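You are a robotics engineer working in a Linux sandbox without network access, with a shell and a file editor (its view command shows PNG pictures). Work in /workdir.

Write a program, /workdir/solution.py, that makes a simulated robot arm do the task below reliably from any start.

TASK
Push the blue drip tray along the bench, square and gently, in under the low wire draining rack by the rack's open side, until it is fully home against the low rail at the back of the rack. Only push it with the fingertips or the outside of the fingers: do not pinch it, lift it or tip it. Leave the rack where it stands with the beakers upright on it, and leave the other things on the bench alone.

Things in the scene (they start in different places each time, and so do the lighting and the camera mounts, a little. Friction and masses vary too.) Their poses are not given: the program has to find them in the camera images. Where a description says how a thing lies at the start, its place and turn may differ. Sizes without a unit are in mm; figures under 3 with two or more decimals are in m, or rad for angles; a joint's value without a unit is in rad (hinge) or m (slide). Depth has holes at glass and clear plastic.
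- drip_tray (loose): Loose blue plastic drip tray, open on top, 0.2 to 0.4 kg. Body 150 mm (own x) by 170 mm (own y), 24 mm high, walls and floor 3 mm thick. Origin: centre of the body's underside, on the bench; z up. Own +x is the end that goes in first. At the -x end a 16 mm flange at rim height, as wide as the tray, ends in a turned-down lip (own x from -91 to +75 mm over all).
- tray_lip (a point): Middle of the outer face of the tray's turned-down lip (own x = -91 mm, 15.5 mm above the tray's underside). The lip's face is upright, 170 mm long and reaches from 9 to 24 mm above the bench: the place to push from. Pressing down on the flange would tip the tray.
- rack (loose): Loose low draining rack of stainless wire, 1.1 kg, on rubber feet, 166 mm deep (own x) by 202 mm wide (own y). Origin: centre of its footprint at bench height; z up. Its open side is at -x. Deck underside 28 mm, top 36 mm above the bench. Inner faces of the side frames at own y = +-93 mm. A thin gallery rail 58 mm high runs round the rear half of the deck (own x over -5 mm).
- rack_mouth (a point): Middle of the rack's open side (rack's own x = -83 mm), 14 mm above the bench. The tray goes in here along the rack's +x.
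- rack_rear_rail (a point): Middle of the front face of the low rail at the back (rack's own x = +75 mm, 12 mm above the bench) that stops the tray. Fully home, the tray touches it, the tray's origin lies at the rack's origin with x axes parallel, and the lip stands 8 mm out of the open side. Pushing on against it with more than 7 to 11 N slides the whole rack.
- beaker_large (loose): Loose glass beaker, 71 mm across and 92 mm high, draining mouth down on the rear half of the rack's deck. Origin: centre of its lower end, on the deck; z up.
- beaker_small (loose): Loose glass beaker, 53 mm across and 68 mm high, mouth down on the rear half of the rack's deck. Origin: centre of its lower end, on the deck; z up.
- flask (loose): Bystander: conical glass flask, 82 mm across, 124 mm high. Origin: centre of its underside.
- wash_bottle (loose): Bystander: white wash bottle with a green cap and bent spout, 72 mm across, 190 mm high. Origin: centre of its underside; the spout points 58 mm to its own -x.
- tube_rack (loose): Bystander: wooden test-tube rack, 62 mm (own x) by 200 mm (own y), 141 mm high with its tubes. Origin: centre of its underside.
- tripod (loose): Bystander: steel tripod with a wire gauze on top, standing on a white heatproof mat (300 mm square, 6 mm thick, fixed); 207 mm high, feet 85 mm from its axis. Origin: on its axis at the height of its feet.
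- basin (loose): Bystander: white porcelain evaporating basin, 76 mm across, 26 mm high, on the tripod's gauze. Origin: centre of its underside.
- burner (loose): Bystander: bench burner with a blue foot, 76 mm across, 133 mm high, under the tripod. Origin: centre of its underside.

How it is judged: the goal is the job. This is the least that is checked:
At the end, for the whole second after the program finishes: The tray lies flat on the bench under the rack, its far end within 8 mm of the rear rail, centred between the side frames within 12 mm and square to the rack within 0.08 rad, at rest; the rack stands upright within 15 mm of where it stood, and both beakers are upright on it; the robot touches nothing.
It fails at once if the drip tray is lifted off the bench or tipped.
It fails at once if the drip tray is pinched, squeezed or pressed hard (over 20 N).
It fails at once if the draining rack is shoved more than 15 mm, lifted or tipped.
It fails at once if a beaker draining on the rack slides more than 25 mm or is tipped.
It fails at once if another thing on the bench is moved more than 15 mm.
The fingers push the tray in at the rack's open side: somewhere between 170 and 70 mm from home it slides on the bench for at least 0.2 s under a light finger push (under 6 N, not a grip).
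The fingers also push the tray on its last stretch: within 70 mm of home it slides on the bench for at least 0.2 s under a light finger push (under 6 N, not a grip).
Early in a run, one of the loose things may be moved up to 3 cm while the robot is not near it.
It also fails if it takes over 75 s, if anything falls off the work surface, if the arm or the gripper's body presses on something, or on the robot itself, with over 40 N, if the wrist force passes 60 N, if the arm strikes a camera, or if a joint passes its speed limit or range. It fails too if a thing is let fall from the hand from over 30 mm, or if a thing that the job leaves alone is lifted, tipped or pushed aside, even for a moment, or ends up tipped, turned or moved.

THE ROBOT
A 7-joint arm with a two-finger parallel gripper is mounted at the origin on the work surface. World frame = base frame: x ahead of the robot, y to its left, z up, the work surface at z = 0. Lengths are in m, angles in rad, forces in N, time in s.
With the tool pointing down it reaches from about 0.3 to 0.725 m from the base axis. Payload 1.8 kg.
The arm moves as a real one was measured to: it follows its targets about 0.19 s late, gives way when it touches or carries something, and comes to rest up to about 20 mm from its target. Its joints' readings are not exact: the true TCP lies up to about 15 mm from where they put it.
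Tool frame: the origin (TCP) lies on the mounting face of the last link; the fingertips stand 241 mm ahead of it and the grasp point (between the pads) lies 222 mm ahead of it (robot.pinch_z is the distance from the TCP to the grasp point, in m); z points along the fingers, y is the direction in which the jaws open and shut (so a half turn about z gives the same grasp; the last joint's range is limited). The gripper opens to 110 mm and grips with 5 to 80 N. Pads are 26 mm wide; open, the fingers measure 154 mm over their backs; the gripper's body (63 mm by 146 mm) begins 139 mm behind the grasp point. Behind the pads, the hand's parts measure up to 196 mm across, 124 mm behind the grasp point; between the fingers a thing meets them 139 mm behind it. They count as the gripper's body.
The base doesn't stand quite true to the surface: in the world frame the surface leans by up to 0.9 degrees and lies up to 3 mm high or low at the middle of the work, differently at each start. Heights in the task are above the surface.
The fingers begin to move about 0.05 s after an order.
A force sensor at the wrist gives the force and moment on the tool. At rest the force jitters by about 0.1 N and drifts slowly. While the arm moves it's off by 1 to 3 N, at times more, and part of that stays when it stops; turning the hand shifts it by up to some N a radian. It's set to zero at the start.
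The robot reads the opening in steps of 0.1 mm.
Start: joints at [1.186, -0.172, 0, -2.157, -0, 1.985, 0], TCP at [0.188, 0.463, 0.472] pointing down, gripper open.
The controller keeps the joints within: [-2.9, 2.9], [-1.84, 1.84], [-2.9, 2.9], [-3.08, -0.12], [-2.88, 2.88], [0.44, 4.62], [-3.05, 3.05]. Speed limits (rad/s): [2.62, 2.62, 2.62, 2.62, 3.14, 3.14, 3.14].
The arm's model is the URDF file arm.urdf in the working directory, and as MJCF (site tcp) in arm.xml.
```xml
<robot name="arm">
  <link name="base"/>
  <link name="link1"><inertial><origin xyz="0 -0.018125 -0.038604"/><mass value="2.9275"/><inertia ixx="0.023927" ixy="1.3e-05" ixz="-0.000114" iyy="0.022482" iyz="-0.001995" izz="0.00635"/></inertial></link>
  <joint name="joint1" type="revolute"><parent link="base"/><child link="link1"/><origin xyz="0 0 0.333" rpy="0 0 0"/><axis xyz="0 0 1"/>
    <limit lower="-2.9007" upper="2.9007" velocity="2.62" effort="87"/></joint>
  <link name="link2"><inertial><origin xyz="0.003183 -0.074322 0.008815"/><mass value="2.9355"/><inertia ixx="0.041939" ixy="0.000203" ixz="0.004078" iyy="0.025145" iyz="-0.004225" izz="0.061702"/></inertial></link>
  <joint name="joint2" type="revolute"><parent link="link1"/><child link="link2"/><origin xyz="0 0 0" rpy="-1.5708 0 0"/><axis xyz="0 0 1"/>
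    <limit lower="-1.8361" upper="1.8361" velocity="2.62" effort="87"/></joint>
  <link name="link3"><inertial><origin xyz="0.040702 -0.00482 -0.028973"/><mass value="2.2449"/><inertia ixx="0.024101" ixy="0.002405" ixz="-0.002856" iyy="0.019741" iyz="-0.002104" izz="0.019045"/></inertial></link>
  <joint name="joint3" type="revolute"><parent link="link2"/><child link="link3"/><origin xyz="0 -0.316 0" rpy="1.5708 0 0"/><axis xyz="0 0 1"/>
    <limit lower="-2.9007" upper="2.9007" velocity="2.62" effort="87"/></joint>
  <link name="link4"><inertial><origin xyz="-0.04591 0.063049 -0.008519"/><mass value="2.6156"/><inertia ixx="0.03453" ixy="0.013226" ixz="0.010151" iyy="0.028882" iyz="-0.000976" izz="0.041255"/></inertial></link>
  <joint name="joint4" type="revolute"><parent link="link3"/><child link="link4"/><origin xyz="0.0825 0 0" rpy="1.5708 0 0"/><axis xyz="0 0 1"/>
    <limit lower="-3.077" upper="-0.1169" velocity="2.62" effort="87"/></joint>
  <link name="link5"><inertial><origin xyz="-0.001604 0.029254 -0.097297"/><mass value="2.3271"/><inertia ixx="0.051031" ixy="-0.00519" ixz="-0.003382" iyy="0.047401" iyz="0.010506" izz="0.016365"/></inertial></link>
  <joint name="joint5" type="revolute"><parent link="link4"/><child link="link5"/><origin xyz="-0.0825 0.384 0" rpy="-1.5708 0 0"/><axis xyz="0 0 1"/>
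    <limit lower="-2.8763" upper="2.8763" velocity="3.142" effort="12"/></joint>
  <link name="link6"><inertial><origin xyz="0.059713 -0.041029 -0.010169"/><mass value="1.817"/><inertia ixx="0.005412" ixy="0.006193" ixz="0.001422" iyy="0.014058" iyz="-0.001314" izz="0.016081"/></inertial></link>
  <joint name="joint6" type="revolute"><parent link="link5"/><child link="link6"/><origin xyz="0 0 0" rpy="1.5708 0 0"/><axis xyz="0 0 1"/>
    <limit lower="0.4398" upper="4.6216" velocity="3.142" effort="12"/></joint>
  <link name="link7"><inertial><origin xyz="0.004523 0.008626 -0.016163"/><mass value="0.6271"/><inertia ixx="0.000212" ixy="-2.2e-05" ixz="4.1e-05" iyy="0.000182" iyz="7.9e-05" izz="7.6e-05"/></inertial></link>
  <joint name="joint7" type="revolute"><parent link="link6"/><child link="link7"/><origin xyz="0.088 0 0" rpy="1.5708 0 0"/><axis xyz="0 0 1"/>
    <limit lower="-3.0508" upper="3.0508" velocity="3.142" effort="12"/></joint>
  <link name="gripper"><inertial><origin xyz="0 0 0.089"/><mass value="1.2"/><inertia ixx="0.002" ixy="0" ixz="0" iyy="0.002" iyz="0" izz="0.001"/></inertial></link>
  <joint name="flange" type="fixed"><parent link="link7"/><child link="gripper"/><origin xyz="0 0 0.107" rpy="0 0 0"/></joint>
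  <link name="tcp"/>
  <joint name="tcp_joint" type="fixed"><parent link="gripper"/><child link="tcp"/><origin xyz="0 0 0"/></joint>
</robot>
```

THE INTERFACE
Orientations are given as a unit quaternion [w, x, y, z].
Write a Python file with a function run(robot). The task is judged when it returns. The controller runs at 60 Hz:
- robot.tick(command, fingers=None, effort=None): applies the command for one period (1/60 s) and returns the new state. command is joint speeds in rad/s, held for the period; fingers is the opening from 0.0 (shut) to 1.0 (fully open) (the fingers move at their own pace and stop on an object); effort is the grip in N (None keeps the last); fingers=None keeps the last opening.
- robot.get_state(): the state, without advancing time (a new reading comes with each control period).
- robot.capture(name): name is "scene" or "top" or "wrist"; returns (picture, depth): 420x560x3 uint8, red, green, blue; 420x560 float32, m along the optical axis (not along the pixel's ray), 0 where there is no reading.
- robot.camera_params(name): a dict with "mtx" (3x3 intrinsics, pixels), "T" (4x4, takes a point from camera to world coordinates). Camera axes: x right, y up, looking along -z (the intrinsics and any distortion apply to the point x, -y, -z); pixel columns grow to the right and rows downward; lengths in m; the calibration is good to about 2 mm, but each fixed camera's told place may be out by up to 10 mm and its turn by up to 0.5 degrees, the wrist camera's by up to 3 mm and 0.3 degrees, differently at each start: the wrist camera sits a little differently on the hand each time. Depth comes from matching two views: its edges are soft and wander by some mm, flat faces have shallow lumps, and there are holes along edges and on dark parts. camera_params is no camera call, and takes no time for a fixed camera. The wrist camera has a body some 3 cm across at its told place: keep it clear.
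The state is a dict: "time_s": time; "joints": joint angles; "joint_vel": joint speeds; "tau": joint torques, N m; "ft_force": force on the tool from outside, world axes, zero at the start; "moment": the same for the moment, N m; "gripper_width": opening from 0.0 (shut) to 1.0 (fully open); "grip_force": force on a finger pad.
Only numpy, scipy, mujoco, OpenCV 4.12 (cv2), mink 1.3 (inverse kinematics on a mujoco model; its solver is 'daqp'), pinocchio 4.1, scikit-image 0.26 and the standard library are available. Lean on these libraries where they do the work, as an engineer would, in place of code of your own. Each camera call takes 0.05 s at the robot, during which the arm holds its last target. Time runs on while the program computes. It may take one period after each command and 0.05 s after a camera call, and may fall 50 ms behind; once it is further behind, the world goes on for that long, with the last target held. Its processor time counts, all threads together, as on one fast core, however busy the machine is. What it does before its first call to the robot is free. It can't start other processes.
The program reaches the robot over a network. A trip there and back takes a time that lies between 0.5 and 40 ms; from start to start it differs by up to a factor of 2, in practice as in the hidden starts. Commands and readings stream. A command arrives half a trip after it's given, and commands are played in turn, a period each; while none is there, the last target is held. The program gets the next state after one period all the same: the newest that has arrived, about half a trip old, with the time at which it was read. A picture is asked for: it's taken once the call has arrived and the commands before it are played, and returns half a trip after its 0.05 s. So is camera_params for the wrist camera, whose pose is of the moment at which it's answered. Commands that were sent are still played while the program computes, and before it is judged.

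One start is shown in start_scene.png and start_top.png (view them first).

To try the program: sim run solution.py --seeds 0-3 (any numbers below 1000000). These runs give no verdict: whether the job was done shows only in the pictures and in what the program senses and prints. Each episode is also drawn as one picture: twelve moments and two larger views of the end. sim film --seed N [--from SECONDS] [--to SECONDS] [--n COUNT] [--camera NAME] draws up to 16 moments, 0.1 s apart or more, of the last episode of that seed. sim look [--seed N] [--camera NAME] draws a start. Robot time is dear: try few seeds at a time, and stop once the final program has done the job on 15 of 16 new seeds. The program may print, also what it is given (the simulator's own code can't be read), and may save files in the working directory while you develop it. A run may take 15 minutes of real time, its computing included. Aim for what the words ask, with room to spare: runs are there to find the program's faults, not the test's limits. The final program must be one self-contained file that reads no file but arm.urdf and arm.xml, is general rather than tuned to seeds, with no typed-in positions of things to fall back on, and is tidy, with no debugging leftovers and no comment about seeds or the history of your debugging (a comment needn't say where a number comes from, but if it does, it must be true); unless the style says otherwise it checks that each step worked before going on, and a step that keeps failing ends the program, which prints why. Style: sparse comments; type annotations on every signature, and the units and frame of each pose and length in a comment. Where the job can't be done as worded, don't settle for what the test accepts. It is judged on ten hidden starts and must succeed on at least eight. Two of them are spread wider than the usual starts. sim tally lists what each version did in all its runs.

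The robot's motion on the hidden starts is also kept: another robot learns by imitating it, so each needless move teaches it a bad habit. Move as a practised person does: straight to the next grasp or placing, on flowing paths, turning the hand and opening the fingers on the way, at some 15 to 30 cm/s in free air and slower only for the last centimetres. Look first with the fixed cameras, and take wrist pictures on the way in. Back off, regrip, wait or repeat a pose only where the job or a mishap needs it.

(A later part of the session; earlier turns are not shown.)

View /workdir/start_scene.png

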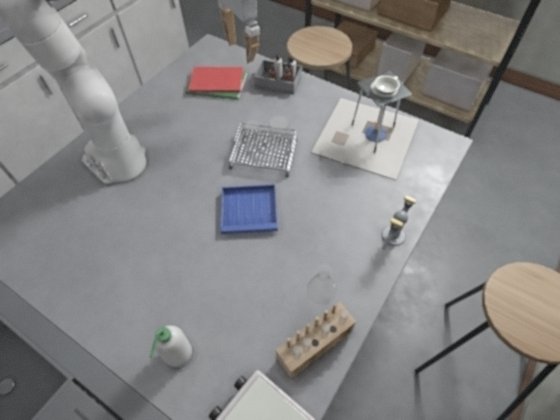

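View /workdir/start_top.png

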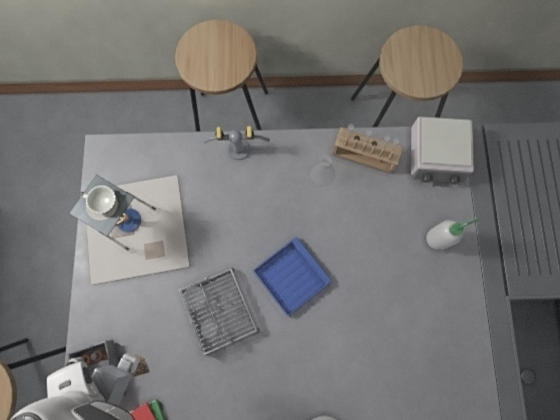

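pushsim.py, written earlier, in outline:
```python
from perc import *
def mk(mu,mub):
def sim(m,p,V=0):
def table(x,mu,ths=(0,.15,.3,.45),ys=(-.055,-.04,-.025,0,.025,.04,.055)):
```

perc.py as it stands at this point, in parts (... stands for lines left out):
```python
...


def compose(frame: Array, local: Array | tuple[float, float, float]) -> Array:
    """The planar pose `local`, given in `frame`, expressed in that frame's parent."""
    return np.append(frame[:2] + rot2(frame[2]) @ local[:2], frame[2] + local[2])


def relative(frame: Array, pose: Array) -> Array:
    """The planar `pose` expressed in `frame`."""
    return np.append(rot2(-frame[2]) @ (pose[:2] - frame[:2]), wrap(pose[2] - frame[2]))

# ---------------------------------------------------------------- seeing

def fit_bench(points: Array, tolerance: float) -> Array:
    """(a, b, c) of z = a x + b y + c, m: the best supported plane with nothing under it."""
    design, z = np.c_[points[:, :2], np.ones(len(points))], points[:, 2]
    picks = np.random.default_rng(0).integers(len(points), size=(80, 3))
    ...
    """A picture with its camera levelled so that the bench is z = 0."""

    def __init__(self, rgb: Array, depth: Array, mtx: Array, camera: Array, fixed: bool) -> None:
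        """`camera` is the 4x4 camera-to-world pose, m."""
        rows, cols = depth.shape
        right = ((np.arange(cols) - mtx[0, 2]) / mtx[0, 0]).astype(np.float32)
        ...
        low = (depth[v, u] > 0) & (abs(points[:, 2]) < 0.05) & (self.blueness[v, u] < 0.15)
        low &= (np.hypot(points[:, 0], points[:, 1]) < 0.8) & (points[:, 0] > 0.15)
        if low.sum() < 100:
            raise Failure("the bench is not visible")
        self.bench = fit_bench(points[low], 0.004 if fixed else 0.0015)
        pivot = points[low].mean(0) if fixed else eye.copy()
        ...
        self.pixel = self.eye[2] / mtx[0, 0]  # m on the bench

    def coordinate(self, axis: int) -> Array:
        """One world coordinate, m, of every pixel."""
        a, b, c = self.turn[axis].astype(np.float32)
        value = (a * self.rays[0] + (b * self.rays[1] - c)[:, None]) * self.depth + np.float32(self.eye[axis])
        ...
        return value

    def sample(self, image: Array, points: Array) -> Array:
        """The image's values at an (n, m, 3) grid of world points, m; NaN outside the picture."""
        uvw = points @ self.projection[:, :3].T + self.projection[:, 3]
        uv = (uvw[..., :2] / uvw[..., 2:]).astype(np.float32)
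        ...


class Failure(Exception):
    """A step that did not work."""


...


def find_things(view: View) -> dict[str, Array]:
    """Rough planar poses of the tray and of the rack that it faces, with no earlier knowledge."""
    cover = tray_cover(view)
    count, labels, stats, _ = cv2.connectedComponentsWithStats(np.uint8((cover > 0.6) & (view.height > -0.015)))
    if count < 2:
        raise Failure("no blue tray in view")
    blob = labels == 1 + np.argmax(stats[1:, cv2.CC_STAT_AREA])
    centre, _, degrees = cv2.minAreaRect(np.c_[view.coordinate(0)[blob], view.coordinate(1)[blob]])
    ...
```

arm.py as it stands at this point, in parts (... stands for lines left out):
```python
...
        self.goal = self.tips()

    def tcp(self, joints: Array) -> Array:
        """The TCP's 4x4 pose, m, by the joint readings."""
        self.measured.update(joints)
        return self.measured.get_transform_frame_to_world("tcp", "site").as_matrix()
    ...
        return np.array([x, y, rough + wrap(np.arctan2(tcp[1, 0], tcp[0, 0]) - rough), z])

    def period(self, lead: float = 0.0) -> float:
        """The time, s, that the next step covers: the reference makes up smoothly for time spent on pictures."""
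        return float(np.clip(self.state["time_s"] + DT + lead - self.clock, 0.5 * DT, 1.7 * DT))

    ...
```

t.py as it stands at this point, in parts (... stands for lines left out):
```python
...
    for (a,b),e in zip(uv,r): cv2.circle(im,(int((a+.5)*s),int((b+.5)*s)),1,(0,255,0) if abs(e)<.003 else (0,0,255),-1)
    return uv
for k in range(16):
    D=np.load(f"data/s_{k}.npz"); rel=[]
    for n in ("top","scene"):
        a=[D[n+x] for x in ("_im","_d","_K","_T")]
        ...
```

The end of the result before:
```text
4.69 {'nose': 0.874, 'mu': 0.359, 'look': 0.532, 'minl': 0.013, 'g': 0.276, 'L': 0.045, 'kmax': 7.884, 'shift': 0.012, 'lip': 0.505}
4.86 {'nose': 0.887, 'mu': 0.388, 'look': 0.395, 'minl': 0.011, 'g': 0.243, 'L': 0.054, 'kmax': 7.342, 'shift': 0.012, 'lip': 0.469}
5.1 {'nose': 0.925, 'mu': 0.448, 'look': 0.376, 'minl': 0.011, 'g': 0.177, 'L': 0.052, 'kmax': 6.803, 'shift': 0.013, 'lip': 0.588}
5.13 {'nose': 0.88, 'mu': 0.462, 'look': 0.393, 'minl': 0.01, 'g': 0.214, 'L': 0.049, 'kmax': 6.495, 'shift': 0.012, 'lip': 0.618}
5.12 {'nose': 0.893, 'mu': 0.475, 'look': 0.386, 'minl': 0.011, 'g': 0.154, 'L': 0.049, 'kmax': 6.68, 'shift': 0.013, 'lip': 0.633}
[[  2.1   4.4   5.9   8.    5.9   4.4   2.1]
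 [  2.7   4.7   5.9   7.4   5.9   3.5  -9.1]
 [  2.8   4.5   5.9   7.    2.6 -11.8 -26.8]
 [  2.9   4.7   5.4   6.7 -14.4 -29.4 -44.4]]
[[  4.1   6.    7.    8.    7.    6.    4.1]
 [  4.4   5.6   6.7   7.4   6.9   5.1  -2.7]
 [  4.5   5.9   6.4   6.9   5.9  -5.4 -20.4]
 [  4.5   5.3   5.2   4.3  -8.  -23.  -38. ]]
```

```bash
cd /workdir; cat > solution.py <<'E'
"""Push the drip tray in under the draining rack with two spread fingertips.

Lengths are in m, angles in rad, forces in N and times in s. Poses are in the world frame unless
said otherwise. A planar pose is (x, y, heading); a hand pose is (x, y, heading, z) of the point
between the fingertips, with the tool pointing down and its x axis along the heading.
"""
from __future__ import annotations

from dataclasses import dataclass
from itertools import product
from typing import Any, Callable

import cv2
import mink
import mujoco
import numpy as np
from scipy.interpolate import BSpline
from scipy.spatial.transform import Rotation

cv2.setNumThreads(1)
Array = np.ndarray

# Tray and rack, m, in their own frames.
LIP_X, NOSE_X, TRAY_HALF_Y, RIM_Z, LIP_BOTTOM_Z = -0.091, 0.075, 0.085, 0.024, 0.009
RACK_HALF_X, RACK_HALF_Y = 0.083, 0.101
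BAR_Z, BAR_RADIUS, GALLERY_Z, GALLERY_FROM_X = 0.032, 0.004, 0.056, -0.005
GLASS_TOP = 0.13  # m over the bench, the tallest glassware

# The hand, m, in the tool frame.
TIP_Z = 0.241  # from the TCP to the fingertips
FINGER_X = 0.009  # half the width of a finger where it meets the tray
FINGER_Y = 0.005  # its thickness there
PUSH_HEIGHT = 0.012  # m, fingertips over the bench

DT = 1 / 60  # s, control period
CAPTURE_TIME = 0.06  # s for which a picture holds the arm's target
PICTURE_AGE = 0.05  # s, of a picture when it arrives

# The arm's impedance (at the joints and at the TCP), friction and delay, after a fit to a recorded motion.
JOINT_STIFFNESS, TCP_STIFFNESS = np.diag([40.0, 30, 50, 25, 35, 25, 10]), np.repeat([400.0, 15], 3)
JOINT_DAMPING, TCP_DAMPING = np.diag([4.0, 6, 5, 5, 3, 2, 1]), np.repeat([37.0, 2], 3)
FRICTION = np.array([0.5, 1.0, 0.22, 0.8, 0.35, 0.55, 0.36])  # N m
DELAY = 0.07  # s
SPEED_LIMIT = 0.8 * np.array([2.62, 2.62, 2.62, 2.62, 3.14, 3.14, 3.14])  # rad/s

AIR_SPEED, TOUCH_SPEED, STEER_SPEED, SLIDE_SPEED, SEAT_SPEED = 0.28, 0.035, 0.05, 0.08, 0.012  # m/s
ACCELERATION = 0.5  # m/s^2
LANDING_GAP = 0.022  # m between the fingers and the tray while they come down
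ATTEMPTS = 3


class Failure(Exception):
    """A step that did not work."""


def wrap(angle: float) -> float:
    return (angle + np.pi) % (2 * np.pi) - np.pi


def rot2(angle: float) -> Array:
    c, s = np.cos(angle), np.sin(angle)
    return np.array([[c, -s], [s, c]])


def compose(frame: Array, local: Array | tuple[float, float, float]) -> Array:
    """The planar pose `local`, given in `frame`, expressed in that frame's parent."""
    return np.append(frame[:2] + rot2(frame[2]) @ local[:2], frame[2] + local[2])


def relative(frame: Array, pose: Array) -> Array:
    """The planar `pose` expressed in `frame`."""
    return np.append(rot2(-frame[2]) @ (pose[:2] - frame[:2]), wrap(pose[2] - frame[2]))


def ease(share: Array | float) -> Array:
    share = np.clip(share, 0, 1)
    return share * share * (3 - 2 * share)


# ---------------------------------------------------------------- seeing

def fit_bench(points: Array, tolerance: float) -> Array:
    """(a, b, c) of z = a x + b y + c, m: the best supported plane with nothing under it."""
    design, z = np.c_[points[:, :2], np.ones(len(points))], points[:, 2]
    picks = np.random.default_rng(0).integers(len(points), size=(80, 3))
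    planes = (np.linalg.pinv(design[picks]) @ z[picks][..., None])[..., 0]
    above = z - planes @ design.T
    plane = planes[np.argmax((abs(above) < tolerance).sum(1) - 3 * (above < -2 * tolerance).sum(1))]
    for _ in range(2):
        near = abs(z - design @ plane) < tolerance
        plane = np.linalg.lstsq(design[near], z[near], rcond=None)[0]
    return plane


class View:
    """A picture whose camera is levelled so that the bench lies at z = 0."""

    def __init__(self, rgb: Array, depth: Array, mtx: Array, camera: Array, fixed: bool) -> None:
        """`camera` is the 4x4 camera-to-world pose, m."""
        rows, cols = depth.shape
        right = ((np.arange(cols) - mtx[0, 2]) / mtx[0, 0]).astype(np.float32)
        up = ((mtx[1, 2] - np.arange(rows)) / mtx[1, 1]).astype(np.float32)
        turn, eye = camera[:3, :3], camera[:3, 3]
        red, _, blue = (channel.astype(np.float32) for channel in cv2.split(rgb))
        self.blueness = (blue - red) / (blue + red + 20)
        v, u = np.mgrid[4:rows:10, 4:cols:10].reshape(2, -1)
        points = (np.c_[right[u], up[v], -np.ones(len(u))] * depth[v, u, None]) @ turn.T + eye
        low = (depth[v, u] > 0) & (abs(points[:, 2]) < 0.05) & (self.blueness[v, u] < 0.15)
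        if fixed:
            low &= (np.hypot(points[:, 0], points[:, 1]) < 0.8) & (points[:, 0] > 0.15)
        if low.sum() < 100:
            raise Failure("the bench is not visible")
        self.bench = fit_bench(points[low], 0.004 if fixed else 0.0015)
        pivot = points[low].mean(0) if fixed else eye.copy()
        pivot[2] = self.bench @ (pivot[0], pivot[1], 1)
        scale = eye[2] / (eye[2] - pivot[2]) if fixed else 1.0  # far depth readings are biased
        pivot = eye + scale * (pivot - eye)
        level = Rotation.from_rotvec([-self.bench[1], self.bench[0], 0]).as_matrix()
        self.turn = level @ turn
        self.eye = level @ (eye - pivot) + (pivot[0], pivot[1], 0)
        self.rays = right, up
        self.depth = depth * np.float32(scale)
        self.height = self.coordinate(2)  # m over the bench, NaN without a reading
        self.projection = mtx @ np.diag([1.0, -1, -1]) @ self.turn.T @ np.c_[np.eye(3), -self.eye]
        self.pixel = self.eye[2] / mtx[0, 0]  # m on the bench

    def coordinate(self, axis: int) -> Array:
        """One world coordinate, m, of every pixel."""
        a, b, c = self.turn[axis].astype(np.float32)
        value = (a * self.rays[0] + (b * self.rays[1] - c)[:, None]) * self.depth + np.float32(self.eye[axis])
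        value[self.depth == 0] = np.nan
        return value

    def sample(self, image: Array, points: Array) -> Array:
        """The image's values at an (n, m, 3) grid of world points, m; NaN outside the picture."""
        uvw = points @ self.projection[:, :3].T + self.projection[:, 3]
        uv = (uvw[..., :2] / uvw[..., 2:]).astype(np.float32)
        return cv2.remap(image, uv, None, cv2.INTER_LINEAR, borderValue=np.nan)


def widen(mask: Array, pixels: int) -> Array:
    return cv2.dilate(mask.astype(np.uint8), np.ones((2 * pixels + 1,) * 2, np.uint8)) > 0


def tray_cover(view: View) -> Array:
    """Per pixel: 1 on the tray, 0 beside it, NaN where something higher is in the way."""
    blue = view.blueness > 0.15
    full = np.median(view.blueness[blue][::7]) if blue.any() else 0.3
    cover = np.clip(view.blueness / full, 0, 1)
    cover[widen((view.height > RIM_Z + 0.03) | ((view.height > RIM_Z + 0.002 + 2 * view.pixel) & ~blue), 2)] = np.nan
    return cover


def rack_cover(view: View) -> Array:
    """Per pixel: 1 at the height of the rack's deck, 0 on the bench or the tray, NaN behind glass or tall things."""
    holes = np.isnan(view.height)
    known = np.where(holes, np.float32(0), view.height)
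    height = np.where(holes, cv2.blur(known, (3, 3)) / np.maximum(cv2.blur(np.float32(~holes), (3, 3)), 0.01), known)
    cover = np.clip(height / BAR_Z, 0, 1)
    blue, fringe = view.blueness > 0.15, max(1, round(0.003 / view.pixel))
    cover[blue | (widen(blue, fringe) & ~widen(height > RIM_Z + 0.005, fringe))] = 0
    cover[widen(~widen(~holes, 1) | (height > GALLERY_Z + 0.015), 3)] = np.nan
    return cover


def edge(start: tuple[float, float], end: tuple[float, float], z: tuple[float, float], radius: float = 0.0) -> Array:
    """Samples along one side of an anticlockwise outline: x, y, outward normal, lowest and highest z, bar radius, m."""
    side = np.subtract(end, start)
    length = np.linalg.norm(side)
    along = np.linspace(0.008, length - 0.008, int(length / 0.004)) / length
    rest = side[1] / length, -side[0] / length, *z, radius
    return np.c_[start + along[:, None] * side, np.tile(rest, (len(along), 1))]


@dataclass
class Thing:
    """How a thing shows in pictures; m, in its own frame."""
    name: str
    slot: slice  # its place in the tracker's state
    box: tuple[float, float, float]  # least x, greatest x, half width
    top: float
    edges: Array
    cover: Callable[[View], Array]
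    bias: dict[str, float]  # per camera, the error that no fit averages out


def describe_tray() -> Thing:
    x, y, wall = NOSE_X, TRAY_HALF_Y, (0.0, RIM_Z)
    edges = [edge((-x, -y), (x, -y), wall), edge((x, -y), (x, y), wall), edge((x, y), (-x, y), wall),
             edge((LIP_X, y), (LIP_X, -y), (LIP_BOTTOM_Z, RIM_Z))]
    return Thing("tray", slice(0, 3), (LIP_X, x, y), RIM_Z, np.vstack(edges), tray_cover,
                 {"top": 0.001, "scene": 0.0012, "wrist": 0.0005})


def describe_rack() -> Thing:
    x, y, split = RACK_HALF_X - BAR_RADIUS, RACK_HALF_Y - BAR_RADIUS, GALLERY_FROM_X
    bar, gallery = (BAR_Z, BAR_Z), (BAR_Z, GALLERY_Z)
    sides = [((-x, y), (-x, -y), bar), ((-x, -y), (split, -y), bar), ((split, y), (-x, y), bar),
             ((split, -y), (x, -y), gallery), ((x, -y), (x, y), gallery), ((x, y), (split, y), gallery)]
    return Thing("rack", slice(3, 6), (-RACK_HALF_X, RACK_HALF_X, RACK_HALF_Y), BAR_Z,
                 np.vstack([edge(*side, BAR_RADIUS) for side in sides]), rack_cover,
                 {"top": 0.002, "scene": 0.004, "wrist": 0.0007})


TRAY, RACK = describe_tray(), describe_rack()


def search(view: View, thing: Thing, cover: Array, guess: Array, reach: float, turns: Array) -> tuple[Array, float]:
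    """The planar pose within `reach` m and `turns` rad of the guess whose outline stands out most, and how much (0..1)."""
    cell, half, band = 0.004, 37, 0.014
    steps = np.arange(-half - round(reach / cell), half + round(reach / cell) + 1) * cell
    x, y = np.meshgrid(guess[0] + steps, guess[1] + steps)
    plan = np.nan_to_num(view.sample(cover, np.dstack([x, y, np.full_like(x, thing.top)])) - 0.4)
    grid = np.dstack(np.meshgrid(*[np.arange(-half, half + 1) * cell] * 2))
    back, front, side = thing.box
    best = guess, -np.inf
    for heading in guess[2] + turns:
        own = grid @ rot2(heading)
        outside = np.maximum.reduce([back - own[..., 0], own[..., 0] - front, abs(own[..., 1]) - side])
        kernel = np.where(abs(outside) < band, -np.sin(np.pi * outside / band), 0).astype(np.float32)
        _, score, _, (col, row) = cv2.minMaxLoc(cv2.matchTemplate(plan, kernel / kernel.clip(0).sum(), cv2.TM_CCORR))
        if score > best[1]:
            best = np.array([x[0, col + half], y[row + half, 0], heading]), score
    return best


def fit_outline(view: View, thing: Thing, cover: Array, guess: Array) -> tuple[Array, Array] | None:
    """The planar pose that fits the visible part of the outline near the guess, and its 3x3 covariance."""
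    pose = guess.copy()
    noise = 0.0005 + 0.5 * view.pixel  # m
    prior = np.diag(np.array([0.05, 0.05, 0.5, noise]) ** -2)  # the fourth unknown is the swelling by blur
    for window in (0.016, 0.009):
        arm, normal = thing.edges[:, :2] @ rot2(pose[2]).T, thing.edges[:, 2:4] @ rot2(pose[2]).T
        slant = ((view.eye[:2] - pose[:2] - arm) * normal).sum(1) / (view.eye[2] - thing.top)
        z = np.where(slant > 0, thing.edges[:, 4], thing.edges[:, 5])
        inward = np.linspace(window, -window, 37)
        across = inward + (thing.edges[:, 6] * np.hypot(1, slant))[:, None]
        xy = (pose[:2] + arm)[:, None] + across[..., None] * normal[:, None]
        profile = view.sample(cover, np.dstack([xy, np.broadcast_to(z[:, None], across.shape)]))
        first = np.argmax(~(profile < 0.5), axis=1)
        outer, inner = (np.take_along_axis(profile, first[:, None] + k, 1)[:, 0] for k in (-1, 0))
        seen = (first > 2) & (inner >= 0.5)
        if seen.sum() < 15:
            return None
        offset = inward[first[seen]] + (inner - 0.5)[seen] / (inner - outer)[seen] * (inward[0] - inward[1])
        design = np.c_[normal, arm[:, 0] * normal[:, 1] - arm[:, 1] * normal[:, 0], np.ones(len(arm))][seen]
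        step = np.zeros(4)
        for spread in np.geomspace(window, 1.5 * noise, 6):
            # Neighbouring samples share their errors, so each counts for a fraction.
            weight = 0.15 / noise ** 2 / (1 + ((offset - design @ step) / spread) ** 2) ** 2
            covariance = np.linalg.inv(design.T @ (design * weight[:, None]) + prior)
            step = covariance @ design.T @ (weight * offset)
        pose += step[:3]
    if (abs(offset - design @ step) < 2 * noise).sum() < max(15, 0.6 * len(offset)):
        return None
    return pose, covariance[:3, :3]


def find_things(view: View) -> tuple[Array, Array]:
    """Rough planar poses of the tray and of the rack that it faces, with no earlier knowledge."""
    cover = tray_cover(view)
    count, labels, stats, _ = cv2.connectedComponentsWithStats(np.uint8((cover > 0.6) & (view.height > -0.015)))
    if count < 2:
        raise Failure("no blue tray in view")
    blob = labels == 1 + np.argmax(stats[1:, cv2.CC_STAT_AREA])
    centre, _, degrees = cv2.minAreaRect(np.c_[view.coordinate(0)[blob], view.coordinate(1)[blob]])
    strip = np.dstack(np.meshgrid(np.linspace(-0.078, -0.066, 5), np.linspace(-0.065, 0.065, 20)))

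    def flange_height(heading: float) -> float:
        points = np.dstack([strip @ rot2(heading).T + centre, np.full(strip.shape[:2], RIM_Z)])
        return float(np.nansum(view.sample(view.height, points)))

    guess = np.array([*centre, wrap(max(np.radians(degrees + np.arange(4) * 90), key=flange_height))])
    tray, tray_score = search(view, TRAY, cover, guess, 0.03, np.linspace(-0.1, 0.1, 5))
    rack, rack_score = search(view, RACK, rack_cover(view), compose(tray, (0.26, 0, 0)), 0.2, np.linspace(-0.9, 0.9, 31))
    if tray_score < 0.3 or rack_score < 0.25:
        raise Failure("no tray with a rack ahead of it in view")
    return tray, rack


def find_obstacles(view: View, hand: Array) -> Array:
    """(n, 3) points, m, on the tops of whatever stands on the bench, glass included and the robot left out."""
    x, y, z = view.coordinate(0), view.coordinate(1), view.height
    robot = widen((z > 0.28) | ((np.hypot(x - hand[0], y - hand[1]) < 0.13) & (z > 0.15)), 5)
    solid = (z > GALLERY_Z - 0.01) & ~robot
    v, u = np.nonzero(~widen(view.depth > 0, 3) & ~robot)
    rays = np.c_[view.rays[0][u], view.rays[1][v], -np.ones(len(u))] @ view.turn.T
    glass = view.eye + rays * ((GLASS_TOP / 2 - view.eye[2]) / rays[:, 2:])
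    glass[:, 2] = GLASS_TOP
    points = np.vstack([np.c_[x[solid], y[solid], z[solid]], glass])
    points = points[abs(np.hypot(points[:, 0], points[:, 1]) - 0.575) < 0.325]
    points = points[np.argsort(-points[:, 2])]
    return points[np.unique(np.round(points[:, :2] / 0.015) @ (1000, 1), return_index=True)[1]]


class Tracker:
    """Kalman filter on the planar poses of tray and rack, in the world frame as the top camera has it.

    It also learns the planar errors of the scene camera and of the hand's pose by the joint readings.
    """
    OFFSETS = {"scene": slice(6, 9), "wrist": slice(9, 12)}
    MOVED = np.diag([0.03, 0.03, 0.15]) ** 2
    MISPLACED = np.diag([0.012, 0.012, 0.02]) ** 2

    def __init__(self, tray: Array, rack: Array, hand: Array) -> None:
        self.state = np.r_[tray, rack, np.zeros(6)]
        self.covariance = np.kron(np.diag([1, 1, 0, 0]), self.MOVED) + np.kron(np.diag([0, 0, 1, 1]), self.MISPLACED)
        self.pivots = {"scene": tray[:2], "wrist": hand[:2]}
        self.hand = hand[:3]  # by the joint readings
        self.carrying = False

    def pose(self, thing: Thing, camera: str = "top") -> Array:
        """The thing's planar pose as that camera has it; the wrist camera's frame is that of the joint readings."""
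        return self.model(thing, camera) @ self.state

    def model(self, thing: Thing, camera: str) -> Array:
        matrix = np.zeros((3, 12))
        matrix[:, thing.slot] = np.eye(3)
        if camera in self.OFFSETS:
            x, y = self.state[thing.slot][:2] - self.pivots[camera]
            matrix[:, self.OFFSETS[camera]] = [[1, 0, -y], [0, 1, x], [0, 0, 1]]
        return matrix

    def loosen(self, slot: slice, covariance: Array) -> None:
        self.covariance[slot, slot] += covariance

    def follow(self, hand: Array) -> None:
        """Advance to a new hand pose, by the joint readings."""
        offset = self.OFFSETS["wrist"]
        travel, turn = np.linalg.norm(hand[:2] - self.hand[:2]), abs(hand[2] - self.hand[2])
        self.loosen(offset, np.diag([6e-5 * travel + 6e-6 * turn] * 2 + [1e-4 * travel]))
        if self.carrying:
            before, after = self.hand - self.state[offset], hand[:3] - self.state[offset]
            self.state[TRAY.slot] += compose(after, relative(before, self.pose(TRAY))) - self.pose(TRAY)
            self.state[2] = self.state[5] + wrap(self.state[2] - self.state[5])
            self.loosen(TRAY.slot, np.diag([2e-4, 2e-4, 1e-2]) * travel)
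        self.hand, self.pivots["wrist"] = hand[:3], hand[:2]

    def observe(self, view: View, camera: str, thing: Thing, wide: bool) -> bool:
        """Take in a picture and say whether it showed the thing; `wide` allows for the thing having been moved."""
        cover, guess = thing.cover(view), self.pose(thing, camera)
        if wide:
            guess, score = search(view, thing, cover, guess, 0.048, np.linspace(-0.16, 0.16, 5))
            if score < 0.2:
                return False
        fit = fit_outline(view, thing, cover, guess)
        if fit is None:
            return False
        model = self.model(thing, camera)
        surprise = fit[0] - model @ self.state
        noise = fit[1] + np.diag([1, 1, 36]) * thing.bias[camera] ** 2
        if surprise @ np.linalg.solve(model @ self.covariance @ model.T + noise, surprise) > 20:
            if np.trace(fit[1][:2, :2]) > 0.003 ** 2:
                return False
            self.loosen(thing.slot, self.MOVED)
            if camera != "wrist":  # the move may have been taken for an error of the joint readings
                self.loosen(self.OFFSETS["wrist"], self.MISPLACED)
        gain = np.linalg.solve(model @ self.covariance @ model.T + noise, model @ self.covariance).T
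        self.state += gain @ surprise
        self.covariance -= gain @ model @ self.covariance
        return True


# ---------------------------------------------------------------- moving

class Arm:
    """Makes the hand follow a reference that is given one period at a time."""

    def __init__(self, robot: Any) -> None:
        self.robot = robot
        self.model = mujoco.MjModel.from_xml_path("arm.xml")
        self.state = robot.get_state()
        joints = np.array(self.state["joints"])
        self.reference = mink.Configuration(self.model, joints)
        self.measured = mink.Configuration(self.model, joints)
        self.task = mink.FrameTask("tcp", "site", position_cost=1.0, orientation_cost=0.5)
        self.posture = mink.PostureTask(self.model, cost=[0, 0, 0.05, 0, 0, 0, 0])
        self.posture.set_target(joints)
        self.limits = [mink.ConfigurationLimit(self.model, min_distance_from_limits=0.05)]
        self.target = joints.copy()
        self.speed, self.acceleration, self.drive, self.integral = np.zeros((4, 7))
        self.clock = self.state["time_s"]
        self.history = [(self.clock, joints)]
        self.goal = self.hand()
        self.opening = 1.0

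    def tcp(self, joints: Array) -> Array:
        """The TCP's 4x4 pose, m, by the joint readings."""
        self.measured.update(joints)
        return self.measured.get_transform_frame_to_world("tcp", "site").as_matrix()

    def hand(self, joints: Array | None = None) -> Array:
        """The hand pose by the joint readings, with the heading unwrapped."""
        joints = self.state["joints"] if joints is None else joints
        tcp = self.tcp(joints)
        x, y, z = tcp[:3, 3] + TIP_Z * tcp[:3, 2]
        rough = joints[0] + joints[2] - joints[6]
        return np.array([x, y, rough + wrap(np.arctan2(tcp[1, 0], tcp[0, 0]) - rough), z])

    def period(self, lead: float) -> float:
        """The time, s, that the next step covers: the reference makes up smoothly for time spent on pictures."""
        self.clock = max(self.clock, self.state["time_s"] - 0.1)
        return float(np.clip(self.state["time_s"] + DT + lead - self.clock, 0.5 * DT, 1.6 * DT))

    def step(self, goal: Array, period: float) -> None:
        """One control period towards the hand pose `goal`, making up for the arm's lag and friction."""
        c, s = np.cos(goal[2]), np.sin(goal[2])
        self.task.set_target(mink.SE3.from_matrix(np.array(
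            [[c, s, 0, goal[0]], [s, -c, 0, goal[1]], [0, 0, -1, goal[3] + TIP_Z], [0, 0, 0, 1]])))
        speed = mink.solve_ik(self.reference, [self.task, self.posture], period, "daqp", 1e-5, limits=self.limits)
        speed = np.clip(speed, -SPEED_LIMIT, SPEED_LIMIT)
        self.reference.integrate_inplace(speed, period)
        self.acceleration += 0.2 * ((speed - self.speed) / period - self.acceleration)
        self.goal, self.speed, self.clock = goal.copy(), speed, self.clock + period
        self.history = self.history[-30:] + [(self.clock, self.reference.q)]

        times, past = zip(*self.history)
        due = [np.interp(self.state["time_s"] - DELAY, times, joint) for joint in np.transpose(past)]
        error = np.subtract(due, self.state["joints"])
        jacobian = self.reference.get_frame_jacobian("tcp", "site")
        stiffness = JOINT_STIFFNESS + jacobian.T @ (TCP_STIFFNESS[:, None] * jacobian)
        damping = JOINT_DAMPING + jacobian.T @ (TCP_DAMPING[:, None] * jacobian)
        inertia = np.zeros(7)
        mujoco.mj_makeM(self.model, self.reference.data)
        mujoco.mj_mulM(self.model, self.reference.data, inertia, self.acceleration)
        friction = FRICTION * np.tanh((speed + 2 * error) / 0.01)
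        self.drive += 0.4 * (friction + inertia + 0.2 * stiffness @ error - self.drive)
        self.integral = np.clip(self.integral + 2 * period * stiffness @ error, -4, 4)
        wanted = self.reference.q + np.linalg.solve(stiffness, damping @ speed + self.drive + self.integral)
        wanted = np.clip(wanted, *(self.model.jnt_range + (0.02, -0.02)).T)
        command = np.clip((wanted - self.target) / DT, -SPEED_LIMIT, SPEED_LIMIT)
        self.target += command * DT
        self.state = self.robot.tick(command, fingers=self.opening)


class Path:
    """A smooth curve of hand poses, shaped by (x, y, z) control points, m, along which the heading turns."""

    def __init__(self, controls: list[Array], headings: tuple[float, float]) -> None:
        degree = min(3, len(controls) - 1)
        knots = np.r_[[0] * degree, np.linspace(0, 1, len(controls) - degree + 1), [1] * degree]
        points = BSpline(knots, np.array(controls), degree)(np.linspace(0, 1, 400))
        self.along = np.r_[0, np.cumsum(np.linalg.norm(np.diff(points, axis=0), axis=1))]  # m
        self.length = self.along[-1]
        heading = headings[0] + (headings[1] - headings[0]) * ease(self.along / (0.85 * self.length))
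        self.poses = np.c_[points[:, :2], heading, points[:, 2]]

    def at(self, distance: Array | float) -> Array:
        return np.stack([np.interp(distance, self.along, column) for column in self.poses.T], axis=-1)

    def speeds(self, last: float) -> Array:
        """The speed, m/s, at each of its points: slower in bends and quick turns, and down to `last` at the end."""
        slope = np.gradient(self.poses, self.along, axis=0)
        bend = np.linalg.norm(np.gradient(slope[:, [0, 1, 3]], self.along, axis=0), axis=1)
        limit = np.minimum(np.sqrt(ACCELERATION / (bend + 1e-6)), 1.5 / (abs(slope[:, 2]) + 1e-6)).clip(0.02, AIR_SPEED)
        limit[-1] = last
        braking = 1.2 * ACCELERATION * self.along
        return np.sqrt(np.minimum.accumulate((limit ** 2 + braking)[::-1])[::-1] - braking)

    def clearance(self, obstacles: Array) -> float:
        """The least distance, m, between the hand on this path and the obstacle points."""
        x, y, heading, z = self.at(np.linspace(0.1, 0.95, 24) * self.length).T[..., None]
        dx, dy, up = obstacles[:, 0] - x, obstacles[:, 1] - y, obstacles[:, 2] - z
        ahead, aside = dx * np.cos(heading) + dy * np.sin(heading), abs(dy * np.cos(heading) - dx * np.sin(heading))
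        # Fingers, body, wrist with camera: (rear, front, half width, underside) from the fingertips.
        boxes = (-0.013, 0.013, 0.077, 0.0), (-0.032, 0.032, 0.098, 0.12), (-0.05, 0.095, 0.06, 0.195)
        return min(np.sqrt(np.maximum(rear - ahead, ahead - front).clip(0) ** 2 + (aside - half).clip(0) ** 2
                           + (under - up).clip(0) ** 2).min(initial=1.0) for rear, front, half, under in boxes)


def plan_landing(start: Array, goal: Array, inward: Array, obstacles: Array) -> Path:
    """A short, clear path between hand poses that comes down and ends moving along the unit vector `inward` (x, y)."""
    first, last = start[[0, 1, 3]], goal[[0, 1, 3]]
    behind = last - np.append(inward, 0) * (LANDING_GAP - 0.004)
    lift = [first + (0, 0, 0.06)] if first[2] < 0.08 else []
    paths = []
    for height, rise, bow in product((0.07, 0.12, 0.18, 0.25), (0.0, 0.08), (0.0, 0.07, 0.14)):
        above = behind + (0, 0, height)
        middle = ((lift[0] if lift else first) + above) / 2 + (0, 0, rise)
        middle[:2] *= 1 - bow / np.linalg.norm(middle[:2])
        paths.append(Path([first, *lift, middle, above, behind + (0, 0, 0.04), behind, last], (start[2], goal[2])))
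    near = np.all(abs(obstacles[:, :2] - (first + last)[:2] / 2) < abs(first - last)[:2] / 2 + 0.2, axis=1)
    best = None
    for path in sorted(paths, key=lambda path: path.length):
        clearance = path.clearance(obstacles[near])
        if best is None or clearance > best[0] + 0.004:
            best = clearance, path
        if clearance > 0.05:
            break
    if best[0] < 0.005:
        raise Failure("no room for the hand beside the tray")
    return best[1]


def steer(tray: Array) -> Array:
    """For the tray's planar pose in the rack's frame: the lip's motion (forward, left, turn) per m of push.

    The nose heads for the rack's centre line while the tray squares up, within what two pushing fingers can do.
    """
    nose = compose(tray, (NOSE_X, 0, 0))
    room, length = -RACK_HALF_X - nose[0] - 0.015, NOSE_X - LIP_X
    course = -np.arctan(nose[1] / max(0.4 * room, np.interp(room, (-0.05, -0.02), (0.03, 0.012))))
    nose_slip = np.clip(course - tray[2], -0.85, 0.85)
    turn = np.clip(-tray[2] / 0.05, -6.5, 6.5) + 3 * course * np.clip(room / 0.04, 0, 1)
    lip_slip = np.arctan(np.tan(nose_slip) - turn * length)
    lip_slip = np.clip(lip_slip, -0.9 - nose_slip, 0.9 - nose_slip).clip(-0.6, 0.6)
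    return np.array([1.0, np.tan(lip_slip), (np.tan(nose_slip) - np.tan(lip_slip)) / length])


def steerable(tray: Array) -> bool:
    """Whether a push on the lip can get the tray, at this planar pose in the rack's frame, through the mouth."""
    x, y, _ = compose(tray, (NOSE_X, 0, 0))
    if x > -RACK_HALF_X + 0.015 or abs(y) < 0.005:
        return True
    return np.arctan2(abs(y), -RACK_HALF_X - x) + 0.8 * np.sign(y) * tray[2] < 0.76


# ---------------------------------------------------------------- the job

class Job:
    """Moves the hand through the steps of the job, taking pictures as it goes."""

    def __init__(self, robot: Any) -> None:
        self.robot, self.arm = robot, Arm(robot)
        self.cameras = {name: robot.camera_params(name) for name in ("top", "scene", "wrist")}
        self.mount = np.linalg.inv(self.arm.tcp(self.arm.state["joints"])) @ self.cameras["wrist"]["T"]
        self.bench = np.zeros(3)  # plane z = a x + b y + c, m, by the joint readings
        self.force = np.zeros(3)  # N, smoothed
        self.seen = {"tray": -np.inf, "rack": -np.inf}  # s, last sighting by the wrist camera
        self.pictures, self.picture_due = 0, 0.0

    @property
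    def now(self) -> float:
        return self.arm.state["time_s"]

    def tray_in_rack(self) -> Array:
        return relative(self.tracker.pose(RACK), self.tracker.pose(TRAY))

    def capture(self, camera: str) -> tuple[View, Array]:
        """A picture, and the hand pose at the moment it was taken."""
        before = self.arm.state
        rgb, depth = self.robot.capture(camera)
        after = self.arm.state = self.robot.get_state()
        share = 1 - PICTURE_AGE / max(after["time_s"] - before["time_s"], PICTURE_AGE)
        joints = before["joints"] + share * (after["joints"] - before["joints"])
        pose = self.arm.tcp(joints) @ self.mount if camera == "wrist" else self.cameras[camera]["T"]
        return View(rgb, depth, self.cameras[camera]["mtx"], pose, camera != "wrist"), self.arm.hand(joints)

    def survey(self) -> None:
        """Find everything with the fixed cameras."""
        views = {camera: self.capture(camera)[0] for camera in ("top", "scene")}
        try:
            tray, rack = find_things(views["top"])
        except Failure:
            tray, rack = find_things(views["scene"])
        self.tracker = Tracker(tray, rack, self.arm.hand())
        for thing in (TRAY, RACK):
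            if not any([self.tracker.observe(view, camera, thing, True) for camera, view in views.items()]):
                raise Failure(f"cannot make out the {thing.name}")
        self.obstacles = find_obstacles(views["top"], self.arm.hand())
        self.picture_due = self.now + 0.8

    def look(self, camera: str) -> None:
        try:
            view, hand = self.capture(camera)
        except Failure:
            return
        self.tracker.follow(hand)
        outside = self.tray_in_rack()[0] < -RACK_HALF_X - NOSE_X - 0.01
        for thing in (TRAY, RACK):
            wide = outside and not (self.tracker.carrying and (thing is TRAY or camera == "wrist"))
            if self.tracker.observe(view, camera, thing, wide) and camera == "wrist":
                self.seen[thing.name] = self.now
        if camera == "wrist" and np.hypot(*view.bench[:2]) < 0.06:
            self.bench = view.bench

    def next_camera(self) -> str:
        """The wrist camera when the tray is in its view; the fixed ones too until the tray is in the mouth."""
        tray = relative(self.tracker.hand, self.tracker.pose(TRAY, "wrist"))
        if np.hypot(*tray[:2]) > 0.3:
            return "top"
        if self.tray_in_rack()[0] > -RACK_HALF_X - NOSE_X:
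            return "wrist"
        return ("wrist", "top", "wrist", "scene")[self.pictures % 4]

    def period(self) -> float:
        return self.arm.period(CAPTURE_TIME / 2 if self.now > self.picture_due - 3 * DT else 0.0)

    def step(self, goal: Array, period: float) -> None:
        """One control period towards the hand pose `goal`, then a picture if one is due."""
        self.arm.step(goal, period)
        self.force += 0.15 * (self.arm.state["ft_force"] - self.force)
        self.tracker.follow(self.arm.hand())
        if self.now >= self.picture_due:
            camera = self.next_camera()
            self.look(camera)
            self.pictures += 1
            self.picture_due = self.now + (0.22 if self.arm.goal[3] < 0.16 else 0.35)

    def at_push_height(self, pose: Array) -> Array:
        """The hand pose that has this planar pose and the fingertips just clear of the bench."""
        return np.append(pose, self.bench @ (pose[0], pose[1], 1) + PUSH_HEIGHT)

    def land(self, spot: Callable[[], tuple[float, float, float]], inward: tuple[float, float]) -> None:
        """Bring the fingers down to `spot()`, arriving along `inward`; both are in the tray's frame."""
        def goal() -> Array:
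            pose = compose(self.tracker.pose(TRAY, "wrist"), spot())
            bearing = np.arctan2(pose[1], pose[0])
            pose[2] = bearing + wrap(pose[2] - bearing)  # the last joint's range lies about the arm's bearing
            return self.at_push_height(pose)

        planned = goal()
        path = plan_landing(self.arm.goal, planned, rot2(planned[2]) @ inward, self.obstacles)
        speeds, began = path.speeds(TOUCH_SPEED), self.now
        distance = speed = 0.0
        shift, wanted, calm = np.zeros(4), np.zeros(4), self.force.copy()
        while distance < path.length:
            period = self.period()
            miss = goal() - planned - wanted
            wanted += miss * min(6 * period, 1)
            shift += (wanted - shift) * min(8 * period, 1)
            limit = np.interp(distance, path.along, speeds)
            height = path.at(distance)[3] - planned[3]
            if height > 0.04:
                calm += 0.05 * (self.force - calm)
            elif distance > path.length / 2 and self.force[2] - calm[2] > 5:
                raise Failure("the fingers came down on something")
            unsure = self.now - self.seen["tray"] > 1.5 or np.hypot(*(planned + shift - goal())[:2]) > 0.008
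            if unsure and distance > path.length / 2:
                limit = min(limit, np.sqrt(2 * ACCELERATION * max(height - 0.035, 0)))
            if self.now > began + 10:
                raise Failure("the wrist camera does not find the tray")
            speed += np.clip(limit - speed, -2 * ACCELERATION * period, ACCELERATION * period)
            distance += speed * period
            self.step(path.at(distance) + shift * ease(distance / (0.5 * path.length)), period)

    def withdraw(self, away: tuple[float, float], rise: float) -> None:
        """Leave the tray along the unit vector `away`, in the hand's planar frame, and rise by `rise` m."""
        self.tracker.carrying = False
        start = self.arm.goal
        first, back = start[[0, 1, 3]], np.append(rot2(start[2]) @ away, 0)
        path = Path([first, first + 0.02 * back, first + 0.028 * back + (0, 0, rise)], (start[2], start[2]))
        speeds, distance, speed = path.speeds(0.01), 0.0, 0.0
        while distance < path.length:
            period = self.period()
            speed = min(speed + ACCELERATION * period, np.interp(distance, path.along, speeds))
            distance += speed * period
            self.step(path.at(distance), period)

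    def nudge(self) -> None:
        """Push on the tray's side, with the fingers shut, until its nose is before the rack's mouth."""
        tray = self.tray_in_rack()
        offset = compose(tray, (NOSE_X, 0, 0))[1]
        side = np.sign(offset)
        turn = np.clip(1.5 * tray[2] / offset, 0, 5)  # rad per m of push, had by pushing ahead of the middle
        self.arm.opening = 0.0
        self.land(lambda: (turn * TRAY_HALF_Y ** 2, side * (TRAY_HALF_Y + FINGER_Y + 0.006), 0), (0, -side))
        offset = side * compose(self.tray_in_rack(), (NOSE_X, 0, 0))[1]
        left, speed, calm = 0.006 + offset / (1 + NOSE_X * turn), TOUCH_SPEED, self.force.copy()
        direction = rot2(self.tracker.pose(RACK, "wrist")[2]) @ (0, -side)
        while left > 0:
            if (calm - self.force)[:2] @ direction > 6:
                raise Failure("the tray does not slide sideways")
            period = self.period()
            speed = min(speed + 0.2 * period, STEER_SPEED, 0.008 + 4 * left)
            left -= speed * period
            self.tracker.loosen(TRAY.slot, np.diag([0.01, 0.01, 0.3]) * speed * period)
            self.step(self.at_push_height(self.arm.goal[:3] + np.append(direction * speed * period, 0)), period)
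        self.withdraw((0, side), 0.02)

    def lip_spot(self) -> tuple[float, float, float]:
        """Where to start the push, in the tray's frame: off centre if that gives a finger more leverage."""
        _, sideways, turn = steer(self.tray_in_rack())
        nose_slip = sideways + turn * (NOSE_X - LIP_X)
        return LIP_X - FINGER_X - 0.006, -0.012 * np.clip(nose_slip, -1, 1), 0.0

    def push(self) -> None:
        """Steer the tray in through the mouth and on until the rear rail is felt."""
        tracker = self.tracker
        speed, motion, calm = TOUCH_SPEED, np.array([1.0, 0, 0]), self.force.copy()
        resistances: list[float] = []
        deadline = self.now + 15
        while self.now < deadline:
            period, hand = self.period(), self.arm.goal
            grip = relative(tracker.hand, tracker.pose(TRAY, "wrist"))
            tracker.carrying |= compose(grip, (LIP_X, 0, 0))[0] < FINGER_X
            # Steering acts on where the tray will be once the arm has caught up with its reference.
            tray = compose(hand, grip) if tracker.carrying else tracker.pose(TRAY, "wrist")
            ahead = relative(tracker.pose(RACK, "wrist"), tray)
            to_go = -self.tray_in_rack()[0]

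            resistances.append((calm - self.force)[:2] @ rot2(hand[2])[:, 0])
            extra = resistances[-1] - np.median(resistances[-80:-15] or [0.0])
            if tracker.carrying and to_go < 0.005 and (extra > 2 or ahead[0] > 0.008):
                return
            if extra > 5 or resistances[-1] > 8:
                raise Failure(f"the tray is blocked {1000 * to_go:.0f} mm from home")

            if tracker.carrying:
                motion += (steer(ahead) - motion) * min(9 * period, 1)
            cruise = np.interp(ahead[0], (-0.16, -0.13), (STEER_SPEED, SLIDE_SPEED))
            limit = min(cruise, max(SEAT_SPEED, 3 * (-ahead[0] - 0.002)))
            speed = min(speed + 0.15 * period, limit)
            advance = speed * period / np.hypot(1, 0.7 * motion[1])
            lip = compose(tray, (LIP_X, 0, 0))
            goal = compose(compose(lip, motion * advance), relative(lip, hand))
            goal[2] = hand[2] + (motion[2] + grip[2] / 0.04) * advance
            goal = self.at_push_height(goal)
            goal[3] = hand[3] + (goal[3] - hand[3]) * min(3 * period, 1)
            self.step(goal, period)
        raise Failure("the push takes too long")

    def check(self) -> None:
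        """Confirm with the wrist camera that the tray is home."""
        if self.now - min(self.seen.values()) > 0.4:
            self.look("wrist")
        x, y, turn = self.tray_in_rack()
        report = f"{-1000 * x:.1f} mm from the rail, {1000 * y:.1f} mm off centre, turned {turn:.3f} rad"
        if self.now - min(self.seen.values()) > 1:
            raise Failure("cannot see whether the tray is home")
        if x < -0.004 or abs(y) > 0.009 or abs(turn) > 0.04:
            raise Failure(f"the tray is not home: {report}")
        print(f"The tray is home: {report}.")

    def attempt(self) -> None:
        for _ in range(2):
            if not steerable(self.tray_in_rack()):
                self.nudge()
        self.arm.opening = 1.0
        self.land(self.lip_spot, (1, 0))
        if not steerable(self.tray_in_rack()):
            raise Failure("the tray lies too far to the side to be steered in")
        self.push()
        self.withdraw((-1, 0), 0.06)
        self.check()


def run(robot: Any) -> None:
    job = Job(robot)
    for step in (job.survey, job.attempt):
        for _ in range(ATTEMPTS):
            try:
                step()
                break
            except Failure as failure:
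                print(f"At {job.now:.1f} s: {failure}.")
                if job.arm.goal[3] < 0.04:
                    job.withdraw((-1, 0), 0.04)
        else:
            print("Giving up.")
            return
E
cat > dev.py <<'E'
import numpy as np, pickle, time, glob
src=open("solution.py").read()
import sys, types
S=types.ModuleType("S"); sys.modules["S"]=S; exec(compile(src,"solution.py","exec"),S.__dict__)
L=[];OBS=[];PIC=[];PH=[]
def hook():
    st=S.Job.step
    def step(self,g,p):
        st(self,g,p); a=self.arm; tr=self.tracker
        L.append(np.r_[a.clock,a.goal,a.state["time_s"],a.hand(),self.tray_in_rack(),a.state["ft_force"],tr.carrying,S.relative(tr.pose(S.TRAY,"wrist"),tr.hand),a.hand()[3]-self.bench@(*a.hand()[:2],1),tr.state,a.state["joints"],a.target])
    S.Job.step=step
    fo=S.fit_outline; last=[None]
    def fit(*a): last[0]=fo(*a); return last[0]
    S.fit_outline=fit
    ob=S.Tracker.observe
    def observe(self,v,c,th,w):
        last[0]=None; pre=self.pose(th,c); rel0=S.relative(self.pose(S.RACK),self.pose(S.TRAY)); r=ob(self,v,c,th,w)
        OBS.append((J[0].now,c,th.name,w,r,pre,last[0],self.hand.copy(),rel0,S.relative(self.pose(S.RACK),self.pose(S.TRAY)))); return r
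    S.Tracker.observe=observe
    for n in ("land","push","withdraw","nudge"):
        def mk(f,n):
            def g(self,*a): PH.append((n,round(self.now,2))); return f(self,*a)
            return g
        setattr(S.Job,n,mk(getattr(S.Job,n),n))
    ini=S.Job.__init__
    def init(self,r): ini(self,r); J.append(self)
    S.Job.__init__=init
J=[]; hook()
class R:
    def __init__(s,r): s.r=r
    def __getattr__(s,n): return getattr(s.r,n)
    def capture(s,n):
        b=s.r.get_state(); x=s.r.capture(n); PIC.append((n,*x,b,s.r.get_state())); return x
def run(robot):
    try: S.run(R(robot))
    finally:
        print(PH, J[0].now)
        k=len(glob.glob("data/r_*.pkl")); print("log",k)
        pickle.dump((np.array(L),OBS,PIC,PH,J[0].cameras,J[0].mount),open(f"data/r_{k}.pkl","wb"))
E
cat > t.py <<'E'
import numpy as np, time
import solution as S
np.set_printoptions(precision=3,suppress=True,linewidth=170)
start=np.array([.188,.463,1.186,.231])
for k in range(16):
    D=np.load(f"data/s_{k}.npz"); V={n:S.View(*[D[n+x] for x in ("_im","_d","_K","_T")],True) for n in ("top","scene")}
    t0=time.process_time();tr,ra=S.find_things(V["top"]); T=S.Tracker(tr,ra,start); rel=[]
    for n in V:
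        ok=[T.observe(V[n],n,th,True) for th in (S.TRAY,S.RACK)]; rel.append(S.relative(T.pose(S.RACK),S.compose(T.pose(S.TRAY),(.075,0,0)))*1e3)
    t1=time.process_time(); ob=S.find_obstacles(V["top"],start); t2=time.process_time()
    g=np.r_[S.compose(T.pose(S.TRAY),(-.106,0,0)),.012]; p=S.plan_landing(start,g,S.rot2(g[2])[:,0],ob); sp=p.speeds(.035);t3=time.process_time()
    print(k,ok,rel[0].round(1),(rel[1]-rel[0]).round(1),S.steerable(S.relative(T.pose(S.RACK),T.pose(S.TRAY))),len(ob),"len %.2f direct %.2f clr %.3f zmax %.2f T %.1f"%(p.length,np.linalg.norm((g-start)[[0,1,3]]),p.clearance(ob),p.poses[:,3].max(),np.sum(np.diff(p.along)/sp[1:])),np.round(np.diff([t0,t1,t2,t3])*1e3))
E
OMP_NUM_THREADS=1 python t.py; cat > ps2.py <<'E'
import pushsim as P, solution, numpy as np
P.steer=solution.steer; np.set_printoptions(precision=1,suppress=True)
for mu in (.45,1.): print(P.table(-.235,mu))
E
python ps2.py
```

```text
0 [True, True] [-161.8   35.1  138.8] [-0.3  0.8  6.1] True 330 len 0.78 direct 0.70 clr 0.071 zmax 0.23 T 3.3 [122.  13.  12.]
1 [True, True] [-172.5   -7.4  -67.4] [-0.5 -1.   1.2] True 369 len 0.58 direct 0.54 clr 0.067 zmax 0.23 T 3.2 [116.  14.  14.]
2 [True, True] [-170.7   -4.9 -292.8] [ 1.2 -0.8  9.2] True 317 len 0.79 direct 0.72 clr 0.071 zmax 0.23 T 3.4 [111.  12.   9.]
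3 [True, True] [-183.2  -15.7 -228.6] [ 0.7 -1.9  2. ] True 340 len 0.59 direct 0.55 clr 0.080 zmax 0.23 T 3.3 [137.  13.  13.]
4 [True, True] [-163.5  -25.4 -187.3] [ -1.7   0.8 -10.7] True 343 len 0.34 direct 0.31 clr 0.099 zmax 0.23 T 2.5 [142.  17.  12.]
5 [True, True] [-184.4  -28.3 -295.1] [-0.3 -0.   0.9] True 368 len 0.48 direct 0.44 clr 0.070 zmax 0.23 T 3.0 [119.  11.  12.]
6 [True, True] [-154.6   -3.2 -109.6] [0.5 1.4 2.9] True 357 len 0.83 direct 0.77 clr 0.102 zmax 0.23 T 3.6 [135.  12.  11.]
7 [True, True] [-176.1   38.6  208.2] [ 0.  -0.3 -6. ] True 338 len 0.56 direct 0.52 clr 0.068 zmax 0.23 T 3.2 [140.  14.  13.]
8 [True, True] [-153.9  -13.   -65.4] [ 0.1 -0.3 -8.2] True 342 len 0.38 direct 0.35 clr 0.065 zmax 0.23 T 2.6 [142.  12.  12.]
[[  1.2   4.    5.6   8.    5.6   4.    1.2]
 [  1.9   3.8   5.8   7.3   5.7   3.  -10.6]
 [  2.2   4.    5.6   7.2   4.2 -12.2 -25.4]
 [  2.7   4.3   5.2   7.2 -13.7 -25.5 -41.7]]
[[  3.2   5.3   6.9   8.    6.9   5.3   3.2]
 [  4.    5.5   6.5   6.9   6.9   5.   -5.9]
 [  3.6   5.5   5.8   6.6   6.8  -3.2 -21.6]
 [  4.    4.5   5.6   5.4  -5.6 -19.1 -30.8]]
Traceback (most recent call last):
  File "/workdir/t.py", line 11, in <module>
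    g=np.r_[S.compose(T.pose(S.TRAY),(-.106,0,0)),.012]; p=S.plan_landing(start,g,S.rot2(g[2])[:,0],ob); sp=p.speeds(.035);t3=time.process_time()
                                                           ~~~~~~~~~~~~~~^^^^^^^^^^^^^^^^^^^^^^^^^^^^^^
  File "/workdir/solution.py", line 491, in plan_landing
    raise Failure("no room for the hand beside the tray")
solution.Failure: no room for the hand beside the tray
```

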